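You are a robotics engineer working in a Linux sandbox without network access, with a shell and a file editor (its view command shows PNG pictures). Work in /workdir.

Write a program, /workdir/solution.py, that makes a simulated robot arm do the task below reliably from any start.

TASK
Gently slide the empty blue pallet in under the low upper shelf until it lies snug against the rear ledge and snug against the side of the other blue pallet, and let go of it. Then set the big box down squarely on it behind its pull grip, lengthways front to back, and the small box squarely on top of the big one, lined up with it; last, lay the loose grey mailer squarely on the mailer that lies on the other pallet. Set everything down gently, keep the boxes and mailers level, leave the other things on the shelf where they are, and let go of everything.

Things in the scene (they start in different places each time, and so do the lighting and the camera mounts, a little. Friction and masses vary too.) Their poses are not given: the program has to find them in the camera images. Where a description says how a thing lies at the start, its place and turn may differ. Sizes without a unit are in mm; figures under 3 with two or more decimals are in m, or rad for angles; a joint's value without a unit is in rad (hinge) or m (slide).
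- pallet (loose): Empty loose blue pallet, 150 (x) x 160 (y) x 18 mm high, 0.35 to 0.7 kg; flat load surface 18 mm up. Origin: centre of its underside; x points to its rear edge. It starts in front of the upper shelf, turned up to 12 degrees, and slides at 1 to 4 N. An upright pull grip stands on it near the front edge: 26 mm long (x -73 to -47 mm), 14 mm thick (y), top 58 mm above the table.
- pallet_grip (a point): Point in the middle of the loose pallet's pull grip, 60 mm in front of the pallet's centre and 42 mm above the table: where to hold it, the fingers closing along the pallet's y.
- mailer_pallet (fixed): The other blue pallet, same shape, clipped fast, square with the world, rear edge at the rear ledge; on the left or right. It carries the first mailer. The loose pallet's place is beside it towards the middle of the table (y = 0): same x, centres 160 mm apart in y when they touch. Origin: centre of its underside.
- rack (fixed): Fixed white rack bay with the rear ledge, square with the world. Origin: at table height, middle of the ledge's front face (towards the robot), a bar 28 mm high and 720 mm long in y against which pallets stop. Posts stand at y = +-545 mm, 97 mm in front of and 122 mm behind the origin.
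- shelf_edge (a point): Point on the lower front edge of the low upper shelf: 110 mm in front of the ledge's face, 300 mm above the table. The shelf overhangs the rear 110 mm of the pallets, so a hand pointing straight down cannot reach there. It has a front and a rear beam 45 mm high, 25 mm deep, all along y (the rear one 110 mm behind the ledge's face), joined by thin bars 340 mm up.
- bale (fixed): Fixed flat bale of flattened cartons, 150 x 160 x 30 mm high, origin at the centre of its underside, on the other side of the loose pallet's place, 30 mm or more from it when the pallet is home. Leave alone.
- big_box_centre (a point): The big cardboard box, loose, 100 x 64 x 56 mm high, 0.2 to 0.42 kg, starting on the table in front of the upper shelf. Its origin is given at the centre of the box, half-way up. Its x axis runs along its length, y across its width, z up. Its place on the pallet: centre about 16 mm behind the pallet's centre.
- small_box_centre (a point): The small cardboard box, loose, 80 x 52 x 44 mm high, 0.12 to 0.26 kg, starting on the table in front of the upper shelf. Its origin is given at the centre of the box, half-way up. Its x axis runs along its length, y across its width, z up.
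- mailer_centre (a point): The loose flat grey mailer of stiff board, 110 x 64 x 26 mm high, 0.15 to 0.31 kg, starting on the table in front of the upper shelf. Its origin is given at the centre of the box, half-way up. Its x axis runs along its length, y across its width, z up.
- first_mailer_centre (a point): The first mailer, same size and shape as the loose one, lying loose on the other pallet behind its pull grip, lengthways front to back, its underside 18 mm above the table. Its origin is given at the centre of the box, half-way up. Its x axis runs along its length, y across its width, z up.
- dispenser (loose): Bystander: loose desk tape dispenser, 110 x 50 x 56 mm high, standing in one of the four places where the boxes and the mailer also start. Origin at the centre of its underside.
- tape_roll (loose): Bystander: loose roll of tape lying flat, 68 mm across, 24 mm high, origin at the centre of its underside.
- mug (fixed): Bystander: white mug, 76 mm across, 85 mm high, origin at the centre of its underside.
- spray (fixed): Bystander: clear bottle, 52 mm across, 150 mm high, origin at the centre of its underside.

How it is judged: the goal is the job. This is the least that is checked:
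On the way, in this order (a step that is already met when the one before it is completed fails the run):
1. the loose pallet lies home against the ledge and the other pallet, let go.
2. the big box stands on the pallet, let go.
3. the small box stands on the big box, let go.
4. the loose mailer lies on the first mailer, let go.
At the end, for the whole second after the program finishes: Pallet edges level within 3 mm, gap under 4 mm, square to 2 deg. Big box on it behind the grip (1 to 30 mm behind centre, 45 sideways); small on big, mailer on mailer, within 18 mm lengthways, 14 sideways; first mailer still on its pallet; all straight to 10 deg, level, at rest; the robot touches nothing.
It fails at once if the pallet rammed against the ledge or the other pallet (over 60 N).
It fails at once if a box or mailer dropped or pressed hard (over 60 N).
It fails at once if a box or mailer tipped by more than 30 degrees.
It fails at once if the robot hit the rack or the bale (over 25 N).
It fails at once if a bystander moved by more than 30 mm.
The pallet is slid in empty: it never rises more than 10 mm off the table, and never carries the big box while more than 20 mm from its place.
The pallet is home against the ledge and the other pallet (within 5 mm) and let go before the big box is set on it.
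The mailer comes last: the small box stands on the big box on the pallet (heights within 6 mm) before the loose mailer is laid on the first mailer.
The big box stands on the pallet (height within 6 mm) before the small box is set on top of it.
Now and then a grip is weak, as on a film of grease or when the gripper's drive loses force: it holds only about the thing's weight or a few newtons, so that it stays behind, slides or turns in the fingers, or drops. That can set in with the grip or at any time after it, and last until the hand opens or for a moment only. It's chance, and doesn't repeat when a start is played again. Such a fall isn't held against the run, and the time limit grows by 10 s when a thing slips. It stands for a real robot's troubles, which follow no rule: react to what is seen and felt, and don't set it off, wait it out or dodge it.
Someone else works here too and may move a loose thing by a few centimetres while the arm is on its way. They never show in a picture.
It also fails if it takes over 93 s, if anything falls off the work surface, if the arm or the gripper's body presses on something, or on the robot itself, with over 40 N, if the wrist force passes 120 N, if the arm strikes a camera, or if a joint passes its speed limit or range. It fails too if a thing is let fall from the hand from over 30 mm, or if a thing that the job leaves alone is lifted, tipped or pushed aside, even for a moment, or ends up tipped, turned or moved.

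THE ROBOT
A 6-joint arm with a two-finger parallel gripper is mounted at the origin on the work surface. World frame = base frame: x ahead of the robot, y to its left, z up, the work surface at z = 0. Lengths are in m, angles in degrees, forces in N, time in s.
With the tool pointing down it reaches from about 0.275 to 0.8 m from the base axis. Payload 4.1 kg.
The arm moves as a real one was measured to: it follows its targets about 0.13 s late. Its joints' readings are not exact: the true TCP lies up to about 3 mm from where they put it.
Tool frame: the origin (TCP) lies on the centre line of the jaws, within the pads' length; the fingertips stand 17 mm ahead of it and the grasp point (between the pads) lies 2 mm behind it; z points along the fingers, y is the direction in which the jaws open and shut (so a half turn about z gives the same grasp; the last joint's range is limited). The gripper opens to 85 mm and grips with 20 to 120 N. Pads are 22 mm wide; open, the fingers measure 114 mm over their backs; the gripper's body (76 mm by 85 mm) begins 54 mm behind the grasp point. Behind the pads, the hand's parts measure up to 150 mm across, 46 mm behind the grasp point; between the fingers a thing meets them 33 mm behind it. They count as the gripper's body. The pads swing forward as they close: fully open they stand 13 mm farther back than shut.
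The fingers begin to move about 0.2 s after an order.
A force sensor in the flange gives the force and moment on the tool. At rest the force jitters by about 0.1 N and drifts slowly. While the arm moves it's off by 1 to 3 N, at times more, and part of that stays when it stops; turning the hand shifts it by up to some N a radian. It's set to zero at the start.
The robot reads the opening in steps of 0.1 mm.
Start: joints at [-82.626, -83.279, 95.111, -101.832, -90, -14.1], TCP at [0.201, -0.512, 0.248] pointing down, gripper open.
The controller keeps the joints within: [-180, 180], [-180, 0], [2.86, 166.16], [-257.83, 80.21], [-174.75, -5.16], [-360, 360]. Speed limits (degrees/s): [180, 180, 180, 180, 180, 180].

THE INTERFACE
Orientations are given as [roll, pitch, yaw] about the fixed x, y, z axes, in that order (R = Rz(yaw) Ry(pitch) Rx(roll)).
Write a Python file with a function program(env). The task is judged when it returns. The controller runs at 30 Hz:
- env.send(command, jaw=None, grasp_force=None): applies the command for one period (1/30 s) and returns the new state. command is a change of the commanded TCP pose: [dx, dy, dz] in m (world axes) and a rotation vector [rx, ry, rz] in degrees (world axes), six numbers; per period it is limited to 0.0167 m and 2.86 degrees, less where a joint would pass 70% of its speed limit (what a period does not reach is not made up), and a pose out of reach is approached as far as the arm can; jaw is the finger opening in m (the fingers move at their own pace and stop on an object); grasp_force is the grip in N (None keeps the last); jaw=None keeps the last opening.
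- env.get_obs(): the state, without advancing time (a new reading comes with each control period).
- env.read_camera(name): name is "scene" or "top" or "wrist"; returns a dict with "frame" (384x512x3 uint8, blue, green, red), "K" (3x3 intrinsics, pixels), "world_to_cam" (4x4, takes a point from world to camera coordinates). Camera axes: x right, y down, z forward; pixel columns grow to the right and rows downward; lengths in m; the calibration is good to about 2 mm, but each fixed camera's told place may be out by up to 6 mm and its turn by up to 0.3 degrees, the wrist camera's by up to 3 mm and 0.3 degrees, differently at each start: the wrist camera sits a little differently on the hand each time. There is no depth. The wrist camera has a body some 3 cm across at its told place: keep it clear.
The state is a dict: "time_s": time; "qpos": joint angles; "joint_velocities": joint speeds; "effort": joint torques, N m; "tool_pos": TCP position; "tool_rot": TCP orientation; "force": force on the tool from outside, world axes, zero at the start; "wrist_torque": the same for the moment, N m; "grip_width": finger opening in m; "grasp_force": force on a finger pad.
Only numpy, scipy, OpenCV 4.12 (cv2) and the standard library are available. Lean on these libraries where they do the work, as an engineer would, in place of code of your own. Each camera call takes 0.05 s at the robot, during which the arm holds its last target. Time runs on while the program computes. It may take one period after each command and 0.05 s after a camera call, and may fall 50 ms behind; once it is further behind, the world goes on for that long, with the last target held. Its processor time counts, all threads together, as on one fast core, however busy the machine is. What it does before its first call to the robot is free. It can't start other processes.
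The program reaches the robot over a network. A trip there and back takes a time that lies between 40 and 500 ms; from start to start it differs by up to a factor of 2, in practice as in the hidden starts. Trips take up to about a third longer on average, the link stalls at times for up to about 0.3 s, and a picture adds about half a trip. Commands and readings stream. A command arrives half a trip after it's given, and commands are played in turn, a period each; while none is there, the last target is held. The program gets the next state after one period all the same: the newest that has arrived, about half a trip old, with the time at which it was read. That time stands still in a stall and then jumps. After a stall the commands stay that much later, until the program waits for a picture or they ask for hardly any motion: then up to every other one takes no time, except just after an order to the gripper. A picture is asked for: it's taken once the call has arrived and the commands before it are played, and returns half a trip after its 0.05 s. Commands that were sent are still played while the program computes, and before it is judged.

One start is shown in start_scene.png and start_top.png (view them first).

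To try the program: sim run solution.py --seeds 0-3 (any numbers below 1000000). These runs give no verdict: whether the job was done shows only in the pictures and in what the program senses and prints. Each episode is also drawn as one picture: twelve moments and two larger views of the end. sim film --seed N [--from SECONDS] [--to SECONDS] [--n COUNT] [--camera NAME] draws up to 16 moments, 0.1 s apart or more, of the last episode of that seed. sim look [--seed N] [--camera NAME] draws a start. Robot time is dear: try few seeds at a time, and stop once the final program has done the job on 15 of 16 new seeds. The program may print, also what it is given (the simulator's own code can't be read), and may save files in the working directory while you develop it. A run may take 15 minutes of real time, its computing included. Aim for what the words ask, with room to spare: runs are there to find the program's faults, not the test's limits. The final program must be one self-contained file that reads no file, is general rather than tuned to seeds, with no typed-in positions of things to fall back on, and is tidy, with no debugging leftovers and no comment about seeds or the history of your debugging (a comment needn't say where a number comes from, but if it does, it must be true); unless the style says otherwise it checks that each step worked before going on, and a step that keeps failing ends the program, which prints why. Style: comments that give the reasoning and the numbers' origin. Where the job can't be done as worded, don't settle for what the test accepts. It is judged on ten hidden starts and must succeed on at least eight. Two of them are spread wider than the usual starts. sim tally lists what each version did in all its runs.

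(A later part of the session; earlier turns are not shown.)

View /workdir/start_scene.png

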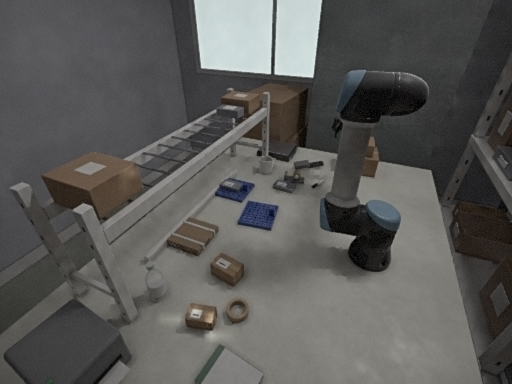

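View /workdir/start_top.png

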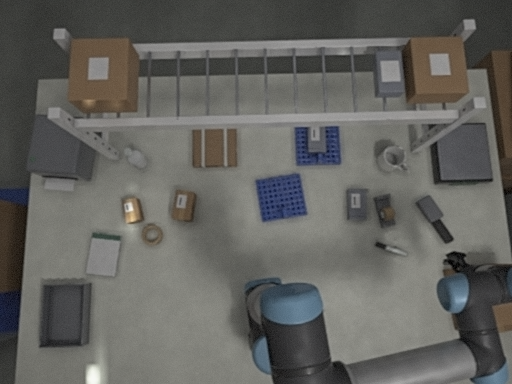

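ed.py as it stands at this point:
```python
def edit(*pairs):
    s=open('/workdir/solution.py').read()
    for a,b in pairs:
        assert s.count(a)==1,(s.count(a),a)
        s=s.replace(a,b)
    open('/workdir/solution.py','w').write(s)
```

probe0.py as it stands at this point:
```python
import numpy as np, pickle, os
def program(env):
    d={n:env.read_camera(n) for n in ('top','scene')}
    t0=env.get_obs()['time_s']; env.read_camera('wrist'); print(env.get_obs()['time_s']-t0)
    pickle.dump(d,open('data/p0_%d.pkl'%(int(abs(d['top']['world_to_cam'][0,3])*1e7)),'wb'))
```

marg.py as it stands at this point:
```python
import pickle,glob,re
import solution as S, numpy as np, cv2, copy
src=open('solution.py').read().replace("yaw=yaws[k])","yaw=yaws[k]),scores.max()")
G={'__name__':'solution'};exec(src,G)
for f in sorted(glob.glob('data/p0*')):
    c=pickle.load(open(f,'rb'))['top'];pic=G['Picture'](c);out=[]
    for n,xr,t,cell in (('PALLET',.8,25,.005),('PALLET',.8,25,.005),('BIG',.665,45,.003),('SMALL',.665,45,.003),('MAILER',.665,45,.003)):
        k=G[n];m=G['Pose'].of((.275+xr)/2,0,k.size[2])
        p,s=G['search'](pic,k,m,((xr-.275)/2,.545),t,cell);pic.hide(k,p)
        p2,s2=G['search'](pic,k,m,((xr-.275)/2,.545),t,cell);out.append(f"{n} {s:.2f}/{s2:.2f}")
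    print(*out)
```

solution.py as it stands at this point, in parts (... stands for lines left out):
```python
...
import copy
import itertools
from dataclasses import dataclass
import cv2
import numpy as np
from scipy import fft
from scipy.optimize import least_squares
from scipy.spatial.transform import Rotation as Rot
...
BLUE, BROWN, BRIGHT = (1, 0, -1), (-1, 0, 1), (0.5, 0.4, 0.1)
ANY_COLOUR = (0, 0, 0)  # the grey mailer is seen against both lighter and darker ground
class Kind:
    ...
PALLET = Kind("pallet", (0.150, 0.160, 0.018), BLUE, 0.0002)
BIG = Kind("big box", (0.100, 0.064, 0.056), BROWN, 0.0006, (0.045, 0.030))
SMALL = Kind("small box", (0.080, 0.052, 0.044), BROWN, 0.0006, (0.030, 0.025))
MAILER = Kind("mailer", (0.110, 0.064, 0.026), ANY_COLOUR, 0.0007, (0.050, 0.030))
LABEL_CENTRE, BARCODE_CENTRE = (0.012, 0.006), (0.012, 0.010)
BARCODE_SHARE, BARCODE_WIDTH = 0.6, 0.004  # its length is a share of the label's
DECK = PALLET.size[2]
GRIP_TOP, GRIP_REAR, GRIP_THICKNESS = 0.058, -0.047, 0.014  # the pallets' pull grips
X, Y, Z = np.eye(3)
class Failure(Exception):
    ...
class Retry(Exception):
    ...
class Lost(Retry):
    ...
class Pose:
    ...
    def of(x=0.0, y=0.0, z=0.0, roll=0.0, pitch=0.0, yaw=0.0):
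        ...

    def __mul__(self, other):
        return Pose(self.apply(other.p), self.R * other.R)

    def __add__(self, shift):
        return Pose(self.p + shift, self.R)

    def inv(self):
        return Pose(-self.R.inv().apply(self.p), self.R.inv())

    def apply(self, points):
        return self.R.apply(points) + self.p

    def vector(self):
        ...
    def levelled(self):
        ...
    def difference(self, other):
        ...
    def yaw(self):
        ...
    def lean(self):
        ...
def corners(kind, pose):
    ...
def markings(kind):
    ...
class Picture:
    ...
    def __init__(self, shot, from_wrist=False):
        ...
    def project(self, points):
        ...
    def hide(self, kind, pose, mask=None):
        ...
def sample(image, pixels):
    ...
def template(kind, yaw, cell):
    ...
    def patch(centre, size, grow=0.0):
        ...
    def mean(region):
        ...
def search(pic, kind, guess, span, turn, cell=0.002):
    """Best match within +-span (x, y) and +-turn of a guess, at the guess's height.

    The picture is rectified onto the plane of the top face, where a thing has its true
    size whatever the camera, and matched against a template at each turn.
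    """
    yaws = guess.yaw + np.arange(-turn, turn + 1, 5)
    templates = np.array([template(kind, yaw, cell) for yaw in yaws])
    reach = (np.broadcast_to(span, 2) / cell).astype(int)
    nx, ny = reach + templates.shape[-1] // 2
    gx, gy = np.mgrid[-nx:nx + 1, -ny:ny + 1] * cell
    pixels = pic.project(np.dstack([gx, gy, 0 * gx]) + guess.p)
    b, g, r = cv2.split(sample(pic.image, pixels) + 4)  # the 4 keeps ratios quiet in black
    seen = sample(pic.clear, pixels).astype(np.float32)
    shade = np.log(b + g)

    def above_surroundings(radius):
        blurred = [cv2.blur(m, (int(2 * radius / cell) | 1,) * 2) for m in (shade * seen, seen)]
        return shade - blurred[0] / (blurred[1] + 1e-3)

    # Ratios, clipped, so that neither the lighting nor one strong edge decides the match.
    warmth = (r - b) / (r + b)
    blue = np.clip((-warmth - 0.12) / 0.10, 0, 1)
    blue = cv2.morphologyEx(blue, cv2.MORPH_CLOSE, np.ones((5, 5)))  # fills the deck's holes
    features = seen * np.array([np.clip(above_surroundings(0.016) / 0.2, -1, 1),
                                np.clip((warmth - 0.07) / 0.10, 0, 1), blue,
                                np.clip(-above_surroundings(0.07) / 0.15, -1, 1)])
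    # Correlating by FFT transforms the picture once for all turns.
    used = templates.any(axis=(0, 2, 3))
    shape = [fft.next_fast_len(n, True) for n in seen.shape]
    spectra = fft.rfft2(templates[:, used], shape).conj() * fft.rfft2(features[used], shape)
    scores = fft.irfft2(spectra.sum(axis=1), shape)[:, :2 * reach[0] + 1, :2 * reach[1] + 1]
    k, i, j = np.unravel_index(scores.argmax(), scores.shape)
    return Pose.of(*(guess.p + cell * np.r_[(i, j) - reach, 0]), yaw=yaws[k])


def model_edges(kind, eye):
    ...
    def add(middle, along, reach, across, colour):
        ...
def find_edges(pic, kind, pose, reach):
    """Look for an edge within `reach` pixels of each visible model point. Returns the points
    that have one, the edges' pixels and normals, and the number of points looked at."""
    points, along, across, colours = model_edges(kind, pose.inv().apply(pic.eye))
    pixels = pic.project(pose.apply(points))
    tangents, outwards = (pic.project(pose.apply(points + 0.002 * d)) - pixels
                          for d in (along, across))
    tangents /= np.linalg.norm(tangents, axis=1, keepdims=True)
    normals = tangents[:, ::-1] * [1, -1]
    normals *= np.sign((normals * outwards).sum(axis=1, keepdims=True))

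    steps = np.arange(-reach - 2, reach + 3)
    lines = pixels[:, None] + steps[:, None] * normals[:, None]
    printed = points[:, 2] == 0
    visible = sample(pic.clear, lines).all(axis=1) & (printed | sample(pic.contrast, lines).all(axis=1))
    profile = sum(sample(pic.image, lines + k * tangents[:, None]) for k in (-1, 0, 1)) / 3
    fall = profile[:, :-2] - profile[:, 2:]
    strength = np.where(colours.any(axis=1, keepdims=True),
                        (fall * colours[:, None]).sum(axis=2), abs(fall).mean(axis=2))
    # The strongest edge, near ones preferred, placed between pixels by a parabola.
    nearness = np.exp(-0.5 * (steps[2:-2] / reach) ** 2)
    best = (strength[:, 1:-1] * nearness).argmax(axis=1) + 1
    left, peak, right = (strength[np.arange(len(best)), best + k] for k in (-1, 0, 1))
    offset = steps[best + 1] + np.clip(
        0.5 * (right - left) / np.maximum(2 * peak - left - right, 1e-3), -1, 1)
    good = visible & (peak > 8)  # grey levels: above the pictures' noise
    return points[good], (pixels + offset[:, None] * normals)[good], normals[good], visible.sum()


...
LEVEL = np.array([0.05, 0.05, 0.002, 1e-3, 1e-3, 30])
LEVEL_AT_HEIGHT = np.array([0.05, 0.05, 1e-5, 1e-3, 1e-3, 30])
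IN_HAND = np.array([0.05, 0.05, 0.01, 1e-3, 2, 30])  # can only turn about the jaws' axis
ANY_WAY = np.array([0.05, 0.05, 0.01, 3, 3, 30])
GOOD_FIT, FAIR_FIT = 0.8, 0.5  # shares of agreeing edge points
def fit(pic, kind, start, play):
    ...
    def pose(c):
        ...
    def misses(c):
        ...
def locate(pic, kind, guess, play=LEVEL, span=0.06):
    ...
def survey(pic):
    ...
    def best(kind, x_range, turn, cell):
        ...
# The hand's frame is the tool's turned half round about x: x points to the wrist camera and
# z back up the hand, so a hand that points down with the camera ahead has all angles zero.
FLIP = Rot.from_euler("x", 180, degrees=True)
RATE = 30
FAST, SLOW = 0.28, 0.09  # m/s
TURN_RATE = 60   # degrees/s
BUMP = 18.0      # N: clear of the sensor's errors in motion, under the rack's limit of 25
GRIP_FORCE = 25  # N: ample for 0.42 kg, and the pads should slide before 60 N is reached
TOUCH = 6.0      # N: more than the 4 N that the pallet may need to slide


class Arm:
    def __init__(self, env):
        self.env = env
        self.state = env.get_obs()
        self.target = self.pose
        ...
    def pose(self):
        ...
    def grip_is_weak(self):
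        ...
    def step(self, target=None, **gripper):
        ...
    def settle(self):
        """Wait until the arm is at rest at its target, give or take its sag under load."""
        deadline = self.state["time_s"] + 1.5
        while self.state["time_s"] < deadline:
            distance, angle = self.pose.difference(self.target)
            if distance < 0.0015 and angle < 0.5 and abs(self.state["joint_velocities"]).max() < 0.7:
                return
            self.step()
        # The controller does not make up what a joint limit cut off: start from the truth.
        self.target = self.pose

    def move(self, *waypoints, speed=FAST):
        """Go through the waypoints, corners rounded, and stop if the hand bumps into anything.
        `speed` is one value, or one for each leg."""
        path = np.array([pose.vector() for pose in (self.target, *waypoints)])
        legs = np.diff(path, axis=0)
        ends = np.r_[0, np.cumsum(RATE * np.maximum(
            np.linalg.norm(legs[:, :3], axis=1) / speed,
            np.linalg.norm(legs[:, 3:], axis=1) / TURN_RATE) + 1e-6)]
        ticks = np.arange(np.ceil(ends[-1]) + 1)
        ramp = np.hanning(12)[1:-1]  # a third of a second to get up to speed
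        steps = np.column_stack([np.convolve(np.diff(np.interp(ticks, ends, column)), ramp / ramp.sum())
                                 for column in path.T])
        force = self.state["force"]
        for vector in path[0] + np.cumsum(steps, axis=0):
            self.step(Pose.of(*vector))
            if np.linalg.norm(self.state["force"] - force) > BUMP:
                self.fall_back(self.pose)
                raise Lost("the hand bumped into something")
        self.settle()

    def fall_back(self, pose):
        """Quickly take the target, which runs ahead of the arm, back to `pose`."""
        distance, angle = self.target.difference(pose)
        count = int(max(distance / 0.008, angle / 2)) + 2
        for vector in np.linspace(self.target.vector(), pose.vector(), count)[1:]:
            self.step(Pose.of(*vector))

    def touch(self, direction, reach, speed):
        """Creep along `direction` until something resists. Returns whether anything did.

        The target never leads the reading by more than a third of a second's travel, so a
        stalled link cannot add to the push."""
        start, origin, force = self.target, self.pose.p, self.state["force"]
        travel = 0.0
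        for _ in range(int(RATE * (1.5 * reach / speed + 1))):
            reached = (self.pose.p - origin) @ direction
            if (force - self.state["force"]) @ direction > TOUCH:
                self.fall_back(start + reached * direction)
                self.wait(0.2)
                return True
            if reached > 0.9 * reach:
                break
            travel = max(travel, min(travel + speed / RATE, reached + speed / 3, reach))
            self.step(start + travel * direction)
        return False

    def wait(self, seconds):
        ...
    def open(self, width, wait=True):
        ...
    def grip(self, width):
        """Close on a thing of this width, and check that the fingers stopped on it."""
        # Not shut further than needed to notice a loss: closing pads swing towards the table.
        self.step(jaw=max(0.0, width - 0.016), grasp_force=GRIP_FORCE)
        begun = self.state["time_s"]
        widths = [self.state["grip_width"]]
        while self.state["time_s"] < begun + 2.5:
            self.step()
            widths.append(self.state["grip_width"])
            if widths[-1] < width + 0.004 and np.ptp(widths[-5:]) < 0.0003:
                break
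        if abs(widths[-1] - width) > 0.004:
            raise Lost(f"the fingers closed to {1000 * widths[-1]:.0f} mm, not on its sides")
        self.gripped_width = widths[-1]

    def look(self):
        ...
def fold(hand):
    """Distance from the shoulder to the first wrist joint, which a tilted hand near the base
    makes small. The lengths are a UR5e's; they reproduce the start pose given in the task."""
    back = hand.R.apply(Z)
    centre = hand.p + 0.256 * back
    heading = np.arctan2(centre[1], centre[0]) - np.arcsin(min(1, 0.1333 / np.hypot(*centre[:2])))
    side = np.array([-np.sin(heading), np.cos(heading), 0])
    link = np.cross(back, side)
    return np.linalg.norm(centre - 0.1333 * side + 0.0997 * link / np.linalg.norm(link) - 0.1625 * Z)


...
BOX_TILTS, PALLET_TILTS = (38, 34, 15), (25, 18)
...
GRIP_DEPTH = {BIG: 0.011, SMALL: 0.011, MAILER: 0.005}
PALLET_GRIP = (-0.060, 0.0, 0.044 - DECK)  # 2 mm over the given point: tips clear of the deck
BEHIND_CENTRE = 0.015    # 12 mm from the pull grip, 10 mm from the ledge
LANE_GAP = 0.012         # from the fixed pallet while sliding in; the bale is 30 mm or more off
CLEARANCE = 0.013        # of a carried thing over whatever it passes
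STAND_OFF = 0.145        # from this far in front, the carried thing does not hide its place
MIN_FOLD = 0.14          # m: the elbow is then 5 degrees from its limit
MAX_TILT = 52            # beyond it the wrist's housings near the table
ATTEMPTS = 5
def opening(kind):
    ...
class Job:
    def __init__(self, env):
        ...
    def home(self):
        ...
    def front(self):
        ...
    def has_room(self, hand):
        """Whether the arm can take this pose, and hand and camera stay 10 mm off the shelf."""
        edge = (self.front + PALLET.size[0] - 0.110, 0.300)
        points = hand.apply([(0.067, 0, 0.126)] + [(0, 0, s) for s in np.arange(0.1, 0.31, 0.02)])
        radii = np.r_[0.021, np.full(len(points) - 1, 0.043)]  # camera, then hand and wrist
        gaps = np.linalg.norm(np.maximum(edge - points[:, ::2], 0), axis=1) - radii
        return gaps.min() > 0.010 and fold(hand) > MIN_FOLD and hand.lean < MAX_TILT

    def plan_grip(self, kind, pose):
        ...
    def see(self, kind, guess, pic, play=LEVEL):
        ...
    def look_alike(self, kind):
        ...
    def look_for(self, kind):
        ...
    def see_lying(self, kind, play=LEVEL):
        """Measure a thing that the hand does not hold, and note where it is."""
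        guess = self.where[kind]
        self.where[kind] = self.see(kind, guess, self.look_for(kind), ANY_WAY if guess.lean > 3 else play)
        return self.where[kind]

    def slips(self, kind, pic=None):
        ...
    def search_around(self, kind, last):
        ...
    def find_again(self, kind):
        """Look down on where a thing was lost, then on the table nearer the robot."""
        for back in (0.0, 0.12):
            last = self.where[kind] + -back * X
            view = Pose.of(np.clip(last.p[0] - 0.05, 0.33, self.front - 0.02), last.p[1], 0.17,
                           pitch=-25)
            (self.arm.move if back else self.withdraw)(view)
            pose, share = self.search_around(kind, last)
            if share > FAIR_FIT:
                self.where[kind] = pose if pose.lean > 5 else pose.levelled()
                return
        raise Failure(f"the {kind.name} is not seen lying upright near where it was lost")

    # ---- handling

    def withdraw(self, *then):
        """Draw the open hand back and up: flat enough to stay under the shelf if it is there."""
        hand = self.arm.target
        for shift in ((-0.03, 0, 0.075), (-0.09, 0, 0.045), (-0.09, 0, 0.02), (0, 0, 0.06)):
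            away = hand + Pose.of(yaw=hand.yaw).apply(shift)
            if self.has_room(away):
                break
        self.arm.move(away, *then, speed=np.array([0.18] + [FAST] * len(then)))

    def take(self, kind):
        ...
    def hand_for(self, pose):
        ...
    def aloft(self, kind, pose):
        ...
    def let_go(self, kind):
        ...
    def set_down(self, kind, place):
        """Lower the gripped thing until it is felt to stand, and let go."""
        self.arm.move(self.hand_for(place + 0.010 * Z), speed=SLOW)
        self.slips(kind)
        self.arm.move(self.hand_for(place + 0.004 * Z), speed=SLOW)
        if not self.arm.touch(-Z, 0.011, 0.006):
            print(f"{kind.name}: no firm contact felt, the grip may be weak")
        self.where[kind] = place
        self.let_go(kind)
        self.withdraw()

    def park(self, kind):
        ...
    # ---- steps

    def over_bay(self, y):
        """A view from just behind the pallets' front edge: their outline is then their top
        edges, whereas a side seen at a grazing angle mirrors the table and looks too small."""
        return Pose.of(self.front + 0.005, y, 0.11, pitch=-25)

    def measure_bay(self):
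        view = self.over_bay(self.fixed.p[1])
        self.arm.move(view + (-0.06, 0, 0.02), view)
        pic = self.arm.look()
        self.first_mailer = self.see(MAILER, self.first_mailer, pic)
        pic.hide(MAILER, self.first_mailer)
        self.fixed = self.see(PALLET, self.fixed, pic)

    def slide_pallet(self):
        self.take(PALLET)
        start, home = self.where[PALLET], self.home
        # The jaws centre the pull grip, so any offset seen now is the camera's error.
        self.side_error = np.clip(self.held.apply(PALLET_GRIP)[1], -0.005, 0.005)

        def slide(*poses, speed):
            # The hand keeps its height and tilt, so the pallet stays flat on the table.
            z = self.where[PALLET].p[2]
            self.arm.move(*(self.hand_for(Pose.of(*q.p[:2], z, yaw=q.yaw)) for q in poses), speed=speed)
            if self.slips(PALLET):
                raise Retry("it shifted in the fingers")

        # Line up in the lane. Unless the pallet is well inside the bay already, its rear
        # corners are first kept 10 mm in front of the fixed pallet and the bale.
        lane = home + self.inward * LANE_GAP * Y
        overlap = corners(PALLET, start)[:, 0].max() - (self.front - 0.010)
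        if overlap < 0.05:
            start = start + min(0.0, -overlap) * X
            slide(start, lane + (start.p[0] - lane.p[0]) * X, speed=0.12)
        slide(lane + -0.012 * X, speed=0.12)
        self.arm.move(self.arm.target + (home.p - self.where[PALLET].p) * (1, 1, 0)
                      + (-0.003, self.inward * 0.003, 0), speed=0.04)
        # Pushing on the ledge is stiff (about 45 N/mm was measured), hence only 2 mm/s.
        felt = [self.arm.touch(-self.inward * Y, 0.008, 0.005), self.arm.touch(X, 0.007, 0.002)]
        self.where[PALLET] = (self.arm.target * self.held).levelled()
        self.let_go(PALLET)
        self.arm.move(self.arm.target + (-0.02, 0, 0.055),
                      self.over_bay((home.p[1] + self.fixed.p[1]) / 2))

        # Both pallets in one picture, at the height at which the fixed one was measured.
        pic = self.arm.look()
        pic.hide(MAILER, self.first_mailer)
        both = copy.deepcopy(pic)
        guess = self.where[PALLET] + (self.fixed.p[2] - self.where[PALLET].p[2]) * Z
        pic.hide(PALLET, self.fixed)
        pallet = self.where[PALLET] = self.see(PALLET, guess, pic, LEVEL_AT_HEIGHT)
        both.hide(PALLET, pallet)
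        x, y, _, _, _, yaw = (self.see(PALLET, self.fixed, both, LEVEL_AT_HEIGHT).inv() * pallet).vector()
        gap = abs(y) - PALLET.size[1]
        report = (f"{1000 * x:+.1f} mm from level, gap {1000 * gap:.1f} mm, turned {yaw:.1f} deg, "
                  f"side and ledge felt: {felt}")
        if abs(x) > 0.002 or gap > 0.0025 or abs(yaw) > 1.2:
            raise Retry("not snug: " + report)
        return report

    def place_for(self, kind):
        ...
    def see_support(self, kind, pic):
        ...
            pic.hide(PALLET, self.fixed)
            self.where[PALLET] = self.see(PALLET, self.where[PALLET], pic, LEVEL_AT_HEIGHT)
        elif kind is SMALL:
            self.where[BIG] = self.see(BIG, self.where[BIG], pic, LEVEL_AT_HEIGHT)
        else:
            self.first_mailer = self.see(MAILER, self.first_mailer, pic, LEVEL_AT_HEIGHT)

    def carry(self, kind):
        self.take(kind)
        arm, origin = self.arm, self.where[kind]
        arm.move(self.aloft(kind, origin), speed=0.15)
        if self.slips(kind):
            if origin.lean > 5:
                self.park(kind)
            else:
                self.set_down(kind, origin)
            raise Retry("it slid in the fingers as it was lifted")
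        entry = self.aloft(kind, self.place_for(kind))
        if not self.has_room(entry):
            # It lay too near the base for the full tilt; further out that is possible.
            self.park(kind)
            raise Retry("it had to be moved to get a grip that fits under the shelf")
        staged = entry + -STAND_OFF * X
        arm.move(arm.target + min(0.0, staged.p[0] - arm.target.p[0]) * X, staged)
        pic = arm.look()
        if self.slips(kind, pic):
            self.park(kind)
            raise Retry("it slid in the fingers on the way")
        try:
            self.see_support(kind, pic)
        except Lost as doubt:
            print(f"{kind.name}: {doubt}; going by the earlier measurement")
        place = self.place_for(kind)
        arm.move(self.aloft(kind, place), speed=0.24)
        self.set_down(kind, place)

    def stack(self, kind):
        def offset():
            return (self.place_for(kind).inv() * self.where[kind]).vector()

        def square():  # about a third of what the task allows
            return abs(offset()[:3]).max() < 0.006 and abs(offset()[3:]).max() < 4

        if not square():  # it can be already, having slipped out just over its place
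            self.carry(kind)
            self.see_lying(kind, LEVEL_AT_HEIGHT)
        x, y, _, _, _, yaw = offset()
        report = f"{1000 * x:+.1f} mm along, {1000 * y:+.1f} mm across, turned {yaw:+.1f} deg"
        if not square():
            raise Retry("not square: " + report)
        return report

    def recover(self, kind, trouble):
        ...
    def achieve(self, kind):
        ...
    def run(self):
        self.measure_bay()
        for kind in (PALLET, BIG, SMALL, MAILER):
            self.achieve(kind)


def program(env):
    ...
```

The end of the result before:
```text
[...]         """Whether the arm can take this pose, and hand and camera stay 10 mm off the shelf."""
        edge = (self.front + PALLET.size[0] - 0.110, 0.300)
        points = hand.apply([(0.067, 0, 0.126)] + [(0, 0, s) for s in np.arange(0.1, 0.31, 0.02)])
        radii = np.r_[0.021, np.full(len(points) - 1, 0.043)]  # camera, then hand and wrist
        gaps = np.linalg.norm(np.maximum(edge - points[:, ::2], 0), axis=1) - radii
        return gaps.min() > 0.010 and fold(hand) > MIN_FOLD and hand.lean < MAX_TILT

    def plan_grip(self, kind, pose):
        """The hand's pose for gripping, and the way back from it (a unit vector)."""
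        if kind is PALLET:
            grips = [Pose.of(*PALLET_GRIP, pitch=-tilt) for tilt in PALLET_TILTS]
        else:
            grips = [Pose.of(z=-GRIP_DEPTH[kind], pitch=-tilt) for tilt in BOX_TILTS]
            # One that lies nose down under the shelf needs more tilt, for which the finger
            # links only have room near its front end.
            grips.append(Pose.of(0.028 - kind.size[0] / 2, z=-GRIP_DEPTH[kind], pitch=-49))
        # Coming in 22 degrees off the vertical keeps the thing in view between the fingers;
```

```bash
cd /workdir; python3 - <<'E'
from ed import edit
s=open('solution.py').read()
def between(a,b): return s[s.index(a):s.index(b)]
edit(
("    def inv(self):",'''    def __sub__(self, shift):
        return Pose(self.p - shift, self.R)

    def inv(self):'''),
("self.where[kind] + -back * X","self.where[kind] - back * X"),("lane + -0.012 * X","lane - 0.012 * X"),("entry + -STAND_OFF * X","entry - STAND_OFF * X"),
("start + min(0.0, -overlap) * X","start - max(0.0, overlap) * X"),
("ample for 0.42 kg, and the pads should slide before 60 N is reached","near the gripper's least, and ample for 0.42 kg"),
("TOUCH = 6.0      # N: more than the 4 N that the pallet may need to slide\n",""),
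("def touch(self, direction, reach, speed):","def touch(self, direction, reach, speed, resistance):"),
("until something resists. Returns whether anything did.","until it meets `resistance` (N). Returns whether it did."),
("@ direction > TOUCH:","@ direction > resistance:"),
("if not self.arm.touch(-Z, 0.011, 0.006):","# 6 N is more than the heaviest thing's weight, so the support then bears all of it.\n        if not self.arm.touch(-Z, reach=0.011, speed=0.006, resistance=6):"),
("self.gripped_width = widths[-1]","self.gripped_width = width"),
('''    visible = sample(pic.clear, lines).all(axis=1) & (printed | sample(pic.contrast, lines).all(axis=1))
''','''    visible = sample(pic.clear, lines).all(axis=1)
    visible &= printed | sample(pic.contrast, lines).all(axis=1)
'''),
('''            if distance < 0.0015 and angle < 0.5 and abs(self.state["joint_velocities"]).max() < 0.7:
''','''            still = abs(self.state["joint_velocities"]).max() < 0.7
            if still and distance < 0.0015 and angle < 0.5:
'''),
('''        steps = np.column_stack([np.convolve(np.diff(np.interp(ticks, ends, column)), ramp / ramp.sum())
                                 for column in path.T])
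''','''        ramp /= ramp.sum()
        steps = np.column_stack([np.convolve(np.diff(np.interp(ticks, ends, column)), ramp)
                                 for column in path.T])
'''),
('''    return np.linalg.norm(centre - 0.1333 * side + 0.0997 * link / np.linalg.norm(link) - 0.1625 * Z)''',
'''    wrist = centre - 0.1333 * side + 0.0997 * link / np.linalg.norm(link)
    return np.linalg.norm(wrist - 0.1625 * Z)'''),
('''        edge = (self.front + PALLET.size[0] - 0.110, 0.300)
''','''        edge = (self.front + PALLET.size[0] - 0.110, 0.300)  # x and z, from the task
        # The camera's 3 cm body at its told place, then the 85 mm thick hand and wrist.
'''),
("  # camera, then hand and wrist",""),
('''        self.where[kind] = self.see(kind, guess, self.look_for(kind), ANY_WAY if guess.lean > 3 else play)
''','''        if guess.lean > 3:
            play = ANY_WAY
        self.where[kind] = self.see(kind, guess, self.look_for(kind), play)
'''),
(between("    def withdraw(","        hand = self.arm.target\n        for shift"),'''    def withdraw(self, *then):
        """Draw the open hand back and up, flat enough to stay under the shelf if it is there,
        and go on through any further waypoints."""
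'''),
(between("    def measure_bay(","    def slide_pallet("),'''    def measure_bay(self):
        """Measure the fixed pallet and the first mailer, from a second spot if one fails."""
        for aside in (0.0, 0.04):
            view = self.over_bay(self.fixed.p[1] + self.inward * aside)
            self.arm.move(view + (-0.06, 0, 0.02), view)
            pic = self.arm.look()
            try:
                self.first_mailer = self.see(MAILER, self.first_mailer, pic)
                pic.hide(MAILER, self.first_mailer)
                self.fixed = self.see(PALLET, self.fixed, pic)
                return
            except Lost as doubt:
                print(f"bay: {doubt}")
        raise Failure("the fixed pallet with the first mailer on it could not be measured")

'''),
('''            self.arm.move(*(self.hand_for(Pose.of(*q.p[:2], z, yaw=q.yaw)) for q in poses), speed=speed)
''','''            self.arm.move(*(self.hand_for(Pose.of(*q.p[:2], z, yaw=q.yaw)) for q in poses),
                          speed=0.12)
'''),
("def slide(*poses, speed):","def slide(*poses):"),
("* X, speed=0.12)\n        slide(lane - 0.012 * X, speed=0.12)\n","* X)\n        slide(lane - 0.012 * X)\n        # Freshly measured, it is brought to 3 mm from both stops; the rest is done by touch.\n"),
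(between("        # Pushing on the ledge","        self.where[PALLET] = (self.arm.target"),
'''        # Sliding alone takes up to 4 N, and rubbing along the other pallet adds to that.
        # Pushing on the ledge is stiff (about 45 N/mm was measured), hence only 2 mm/s.
        side = self.arm.touch(-self.inward * Y, reach=0.008, speed=0.005, resistance=7)
        ledge = self.arm.touch(X, reach=0.007, speed=0.002, resistance=11)
        if not (side and ledge):
            print("pallet: a stop was not felt, the grip may be weak")
'''),
('''        self.arm.move(self.arm.target + (-0.02, 0, 0.055),
                      self.over_bay((home.p[1] + self.fixed.p[1]) / 2))

        # Both pallets in one picture, at the height at which the fixed one was measured.
''','''        return self.check_pallet()

    def check_pallet(self):
        """Compare both pallets in one picture, at the height measured for the fixed one."""
        self.arm.move(self.arm.target + (-0.02, 0, 0.055),
                      self.over_bay((self.home.p[1] + self.fixed.p[1]) / 2))
'''),
('''        x, y, _, _, _, yaw = (self.see(PALLET, self.fixed, both, LEVEL_AT_HEIGHT).inv() * pallet).vector()
''','''        fixed = self.see(PALLET, self.fixed, both, LEVEL_AT_HEIGHT)
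        x, y, _, _, _, yaw = (fixed.inv() * pallet).vector()
'''),
('''        report = (f"{1000 * x:+.1f} mm from level, gap {1000 * gap:.1f} mm, turned {yaw:.1f} deg, "
                  f"side and ledge felt: {felt}")
''','''        report = f"{1000 * x:+.1f} mm from level, gap {1000 * gap:.1f} mm, turned {yaw:+.1f} deg"
        # Two thirds or less of the 3 mm, 4 mm and 2 degrees that the task allows.
'''),
("# about a third of what the task allows","# under half of the 14 mm and 10 degrees that the task allows"),
('''    def carry(self, kind):
''','''    def carry(self, kind):
        """Take a thing to its place, checking the grip after the lift and before the shelf."""
'''),
('''    def stack(self, kind):
''','''    def stack(self, kind):
        """Put a thing in its place and check in a picture that it lies square."""
'''),
('''            self.achieve(kind)
''','''            self.achieve(kind)
        print("Done.")
'''),
)
s=open('solution.py').read().replace("both = copy","unmasked = copy").replace("both.hide(PALLET","unmasked.hide(PALLET").replace("self.fixed, both,","self.fixed, unmasked,")
open('solution.py','w').write(s)
E
awk 'length>100{print FILENAME": "FNR}' solution.py; python3 -c "import solution"; sim run solution.py --seeds 100-107 | grep -v drawn
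```

```text
seed 100: ran (55.76 s, 0.35 s of it while the program computed)
  peaks (forces smoothed over 0.04 s; joint_speed as a share of its limit): {'wrist_N': 20.37, 'joint_speed': 0.41}
  printed:
    pallet: -0.1 mm from level, gap -0.0 mm, turned +0.0 deg
    big box: +0.1 mm along, -0.0 mm across, turned +0.1 deg
    small box: -0.8 mm along, -0.2 mm across, turned -0.2 deg
    mailer: -2.0 mm along, -0.2 mm across, turned -0.3 deg
    Done.
seed 101: ran (58.06 s, 0.34 s of it while the program computed)
  peaks (forces smoothed over 0.04 s; joint_speed as a share of its limit): {'wrist_N': 20.89, 'joint_speed': 0.25}
  printed:
    pallet: -0.0 mm from level, gap -0.0 mm, turned -0.0 deg
    big box: +0.5 mm along, +0.2 mm across, turned +0.2 deg
    small box: -0.8 mm along, +0.3 mm across, turned -0.6 deg
    mailer: -1.8 mm along, +0.1 mm across, turned -0.1 deg
    Done.
seed 102: stopped at 50.68 s: the force at the wrist passed 120 N (50.68 s, 0.3 s of it while the program computed)
  peaks (forces smoothed over 0.04 s; joint_speed as a share of its limit): {'wrist_N': 120.31, 'joint_speed': 0.27}; upsets: ['pallet was moved 26 mm at 2.5 s']
  printed:
    pallet: +0.1 mm from level, gap -0.8 mm, turned +0.0 deg
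    big box: -0.5 mm along, +0.1 mm across, turned -0.1 deg
    small box: -1.2 mm along, -0.0 mm across, turned -0.5 deg
seed 103: ran (62.14 s, 0.34 s of it while the program computed)
  peaks (forces smoothed over 0.04 s; joint_speed as a share of its limit): {'wrist_N': 12.43, 'joint_speed': 0.34}; upsets: ['pallet was moved 18 mm at 2.3 s']
  printed:
    pallet: a stop was not felt, the grip may be weak
    pallet: -0.1 mm from level, gap -0.1 mm, turned -0.1 deg
    big box: -0.3 mm along, +0.0 mm across, turned +0.2 deg
    small box: -0.4 mm along, +0.0 mm across, turned -0.4 deg
    mailer: -1.9 mm along, +0.1 mm across, turned -0.1 deg
    Done.
seed 104: ran (59.48 s, 0.23 s of it while the program computed)
  peaks (forces smoothed over 0.04 s; joint_speed as a share of its limit): {'wrist_N': 22.19, 'joint_speed': 0.26}
  printed:
    pallet: +0.1 mm from level, gap -0.7 mm, turned +0.0 deg
    big box: -0.4 mm along, -0.1 mm across, turned +0.2 deg
    small box: -1.4 mm along, -0.1 mm across, turned -0.5 deg
    mailer: -2.2 mm along, -0.2 mm across, turned -0.2 deg
    Done.
seed 105: ran (79.29 s, 0.53 s of it while the program computed)
  peaks (forces smoothed over 0.04 s; joint_speed as a share of its limit): {'wrist_N': 17.41, 'joint_speed': 0.62}; upsets: ['pallet was moved 29 mm at 2.4 s']
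  printed:
    pallet: -0.4 mm from level, gap -0.8 mm, turned -0.2 deg
    big box, at 30 s: it slid in the fingers as it was lifted
    big box, at 34 s: it slipped out of the fingers
    big box: -0.4 mm along, +0.2 mm across, turned +0.2 deg
    small box: -0.4 mm along, +0.3 mm across, turned +0.0 deg
    mailer: -1.2 mm along, +0.4 mm across, turned -0.2 deg
    Done.
seed 106: ran (63.58 s, 0.42 s of it while the program computed)
  peaks (forces smoothed over 0.04 s; joint_speed as a share of its limit): {'wrist_N': 23.06, 'joint_speed': 0.29}
  printed:
    pallet: +0.1 mm from level, gap -0.8 mm, turned -0.0 deg
    big box: -0.7 mm along, +0.2 mm across, turned +0.2 deg
    small box: -0.8 mm along, +0.1 mm across, turned -0.2 deg
    mailer: -1.5 mm along, +0.2 mm across, turned -0.0 deg
    Done.
seed 107: ran (56.71 s, 0.25 s of it while the program computed)
  peaks (forces smoothed over 0.04 s; joint_speed as a share of its limit): {'wrist_N': 23.24, 'joint_speed': 0.25}
  printed:
    pallet: -0.1 mm from level, gap 0.1 mm, turned +0.1 deg
    big box: +0.4 mm along, +0.7 mm across, turned +0.3 deg
    small box: +0.1 mm along, +0.6 mm across, turned -0.2 deg
    mailer: -1.9 mm along, +0.6 mm across, turned -0.2 deg
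    Done.
8 run
```

```bash
cd /workdir; sim film --seed 102 --from 48.5 --to 50.7 --n 8 --camera wrist; sim look --seed 102 --camera top; ls -t pics | head -12
```

```text
picture: /workdir/pics/part_0_102.png
picture: /workdir/pics/look_15.png
look_15.png
part_0_102.png
film_48_107.png
film_48_106.png
film_48_105.png
film_48_104.png
film_48_103.png
film_48_102.png
film_48_101.png
film_48_100.png
film_40_10.png
film_39_10.png
```

View /workdir/pics/part_0_102.png

View /workdir/pics/film_48_102.png

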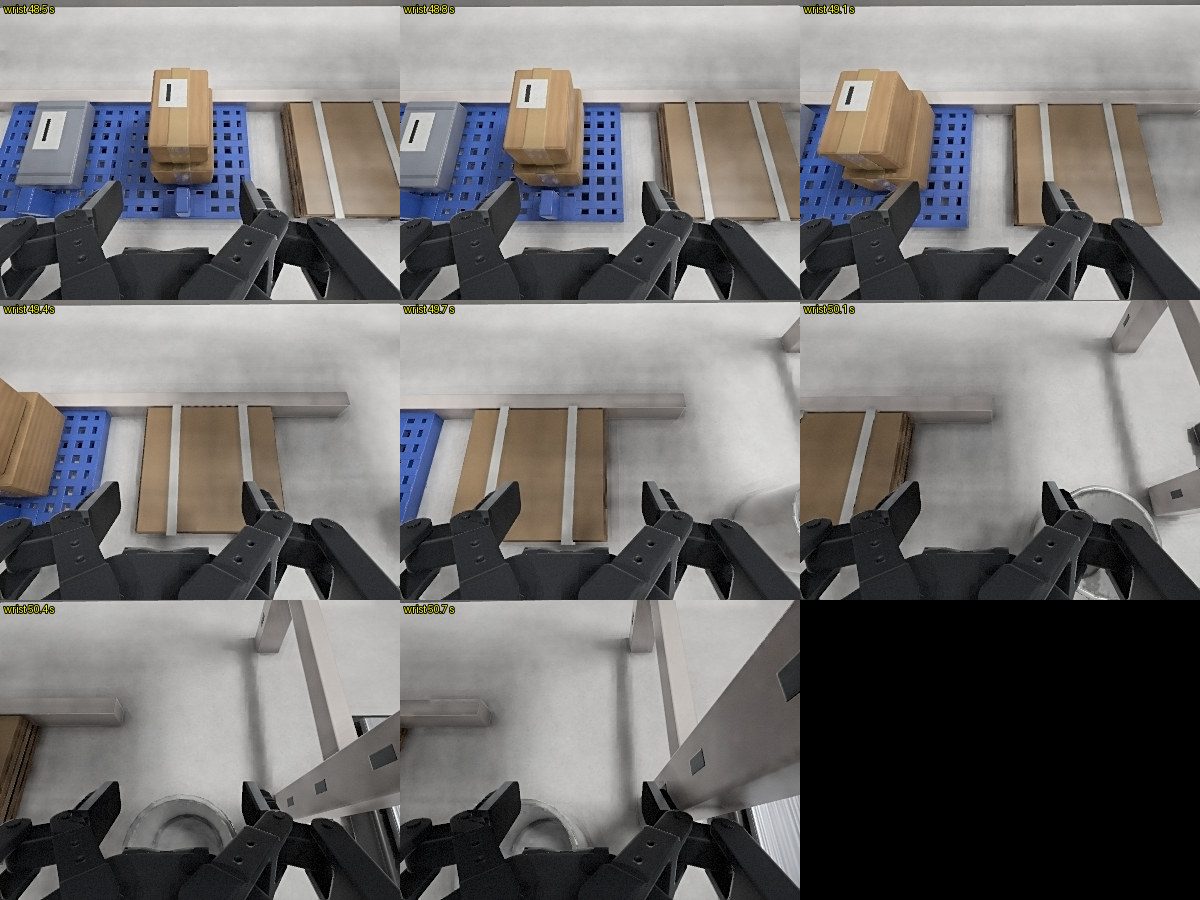

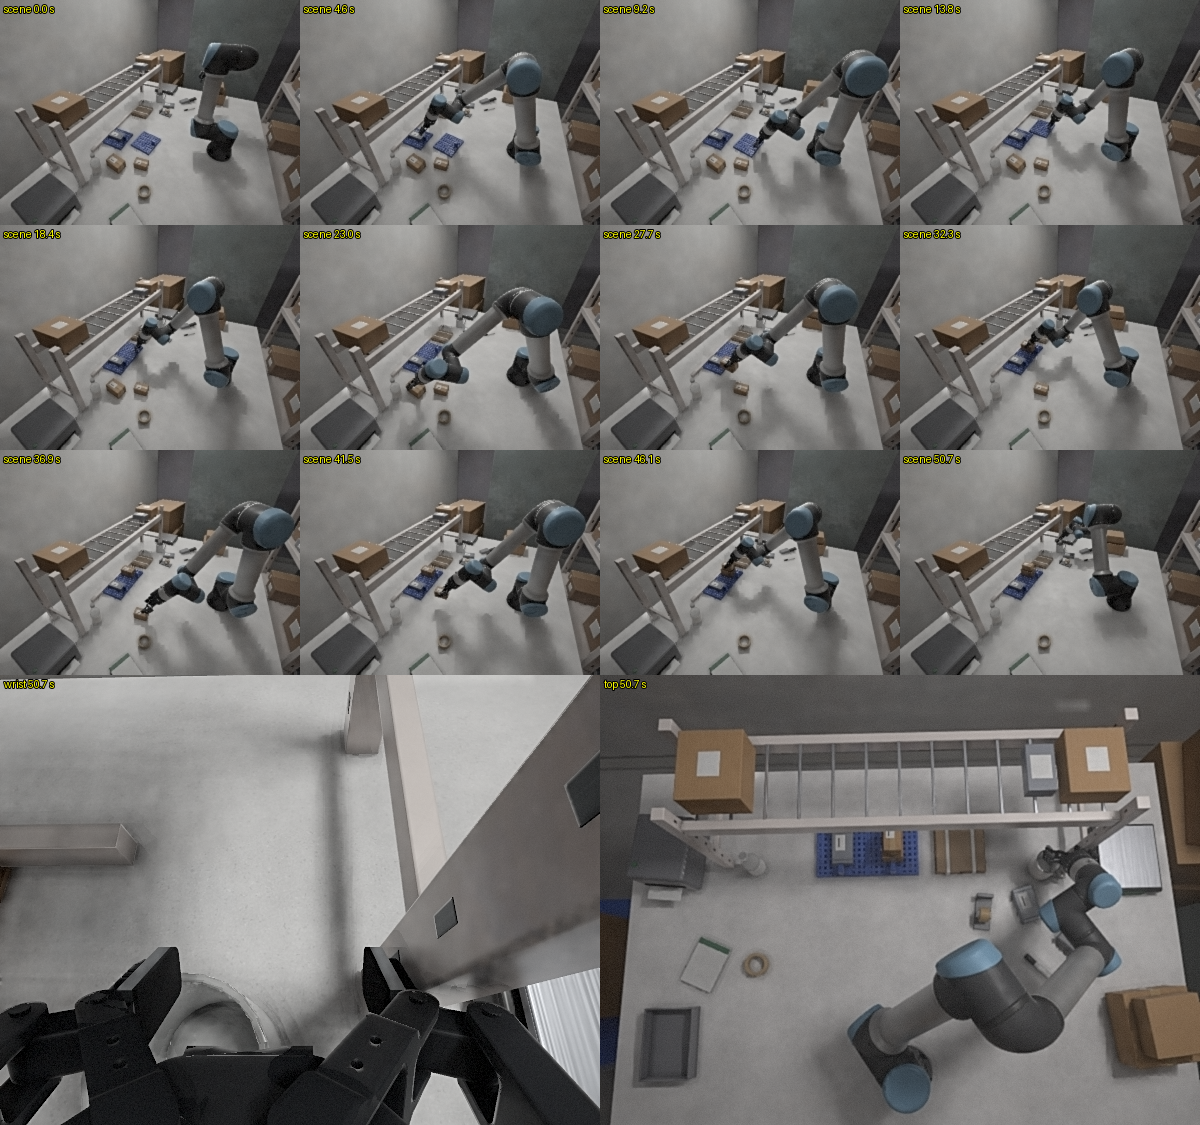

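```bash
cd /workdir; sim run probe0.py --seeds 102 >/dev/null; ls -t data | head -1; sim run probe0.py --seeds 200-259 | tail -1; cat > cand.py <<'E'
import pickle,glob,sys
import numpy as np, cv2, copy
G={'__name__':'solution'};exec(open('solution.py').read().replace("yaw=yaws[k])","yaw=yaws[k]),scores.max()"),G)
Pose=G['Pose'];rows=[]
for f in sorted(glob.glob('data/p0*')):
    d=pickle.load(open(f,'rb'));pic=G['Picture'](d['top']);sc=G['Picture'](d['scene']);out=[]
    for n,xr,t,cell in (('PALLET',.8,25,.005),('PALLET',.8,25,.005),('BIG',.665,45,.003),('SMALL',.665,45,.003),('MAILER',.665,45,.003)):
        k=G[n];m=Pose.of((.275+xr)/2,0,k.size[2]);q=copy.deepcopy(pic);C=[]
        for i in range(1 if n=='PALLET' else 2):
            p,s=G['search'](q,k,m,((xr-.275)/2,.545),t,cell);sh=G['fit'](q,k,p,G['LEVEL_AT_HEIGHT'])[1];q.hide(k,p);C.append((p,s,sh))
        pic.hide(k,C[0][0])
        if n!='PALLET': rows.append((n,C[1][1]/C[0][1],f,[(p.p[:2].round(2).tolist(),round(float(s),2),round(float(sh),2)) for p,s,sh in C]))
for n in ('BIG','SMALL','MAILER'):
    R=[r for r in rows if r[0]==n]
    for r in sorted(R,key=lambda r:-r[1])[:6]:print(r)
    print(n,'x range',min(r[3][0][0][0] for r in R),sorted(r[3][0][0][0] for r in R)[-3:],'|y|',sorted(abs(r[3][0][0][1]) for r in R)[-3:],'low scores',sorted(r[3][0][1] for r in R)[:4],'share',sorted(r[3][0][2] for r in R)[:4],'2nd share',sorted(r[3][1][2] for r in R)[-4:])
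E
python3 cand.py
```

```text
p0_217753.pkl
60 run
('BIG', np.float32(0.68063), 'data/p0_137517.pkl', [([0.44, 0.36], 1.01, 0.87), ([0.56, -0.34], 0.69, 0.39)])
('BIG', np.float32(0.6795403), 'data/p0_346617.pkl', [([0.48, -0.26], 0.82, 0.75), ([0.4, -0.37], 0.56, 0.3)])
('BIG', np.float32(0.66769373), 'data/p0_306468.pkl', [([0.47, -0.5], 0.8, 0.92), ([0.37, 0.29], 0.53, 0.28)])
('BIG', np.float32(0.6617771), 'data/p0_129199.pkl', [([0.41, -0.41], 0.91, 0.84), ([0.57, -0.33], 0.61, 0.37)])
('BIG', np.float32(0.64754355), 'data/p0_56226.pkl', [([0.43, -0.5], 0.76, 0.47), ([0.41, -0.21], 0.49, 0.31)])
('BIG', np.float32(0.6427343), 'data/p0_315606.pkl', [([0.39, -0.44], 0.85, 0.73), ([0.56, 0.34], 0.55, 0.32)])
BIG x range 0.36 [0.55, 0.56, 0.57] |y| [0.5, 0.5, 0.5] low scores [0.76, 0.79, 0.8, 0.82] share [0.34, 0.37, 0.45, 0.46] 2nd share [0.36, 0.37, 0.37, 0.39]
('SMALL', np.float32(0.7255461), 'data/p0_364555.pkl', [([0.46, -0.37], 0.57, 0.32), ([0.41, 0.43], 0.41, 0.16)])
('SMALL', np.float32(0.61348057), 'data/p0_114077.pkl', [([0.39, -0.4], 0.74, 0.84), ([0.62, 0.22], 0.46, 0.35)])
('SMALL', np.float32(0.59302574), 'data/p0_346617.pkl', [([0.41, -0.38], 0.75, 0.81), ([0.62, 0.14], 0.44, 0.32)])
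('SMALL', np.float32(0.5913458), 'data/p0_228798.pkl', [([0.44, -0.26], 0.7, 0.7), ([0.62, 0.13], 0.42, 0.34)])
('SMALL', np.float32(0.58014077), 'data/p0_240098.pkl', [([0.46, -0.22], 0.79, 0.98), ([0.63, 0.14], 0.46, 0.31)])
('SMALL', np.float32(0.57264435), 'data/p0_349164.pkl', [([0.41, 0.35], 0.77, 0.65), ([0.63, -0.22], 0.44, 0.32)])
SMALL x range 0.34 [0.56, 0.57, 0.57] |y| [0.47, 0.5, 0.51] low scores [0.57, 0.7, 0.7, 0.72] share [0.27, 0.28, 0.32, 0.5] 2nd share [0.35, 0.35, 0.36, 0.36]
('MAILER', np.float32(0.86592567), 'data/p0_217753.pkl', [([0.66, -0.48], 0.44, 0.27), ([0.47, -0.33], 0.38, 0.3)])
('MAILER', np.float32(0.8205349), 'data/p0_240098.pkl', [([0.43, -0.44], 0.52, 0.55), ([0.66, -0.49], 0.43, 0.28)])
('MAILER', np.float32(0.639256), 'data/p0_360949.pkl', [([0.55, -0.33], 0.66, 0.84), ([0.66, -0.53], 0.42, 0.34)])
('MAILER', np.float32(0.5924066), 'data/p0_341110.pkl', [([0.52, 0.34], 0.74, 0.73), ([0.31, -0.53], 0.44, 0.15)])
('MAILER', np.float32(0.5833795), 'data/p0_406823.pkl', [([0.38, -0.34], 0.79, 0.8), ([0.66, -0.54], 0.46, 0.48)])
('MAILER', np.float32(0.56140584), 'data/p0_228798.pkl', [([0.39, -0.42], 0.75, 0.59), ([0.59, -0.5], 0.42, 0.26)])
MAILER x range 0.34 [0.55, 0.56, 0.66] |y| [0.48, 0.48, 0.51] low scores [0.44, 0.52, 0.66, 0.71] share [0.27, 0.52, 0.55, 0.59] 2nd share [0.45, 0.45, 0.46, 0.48]
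```

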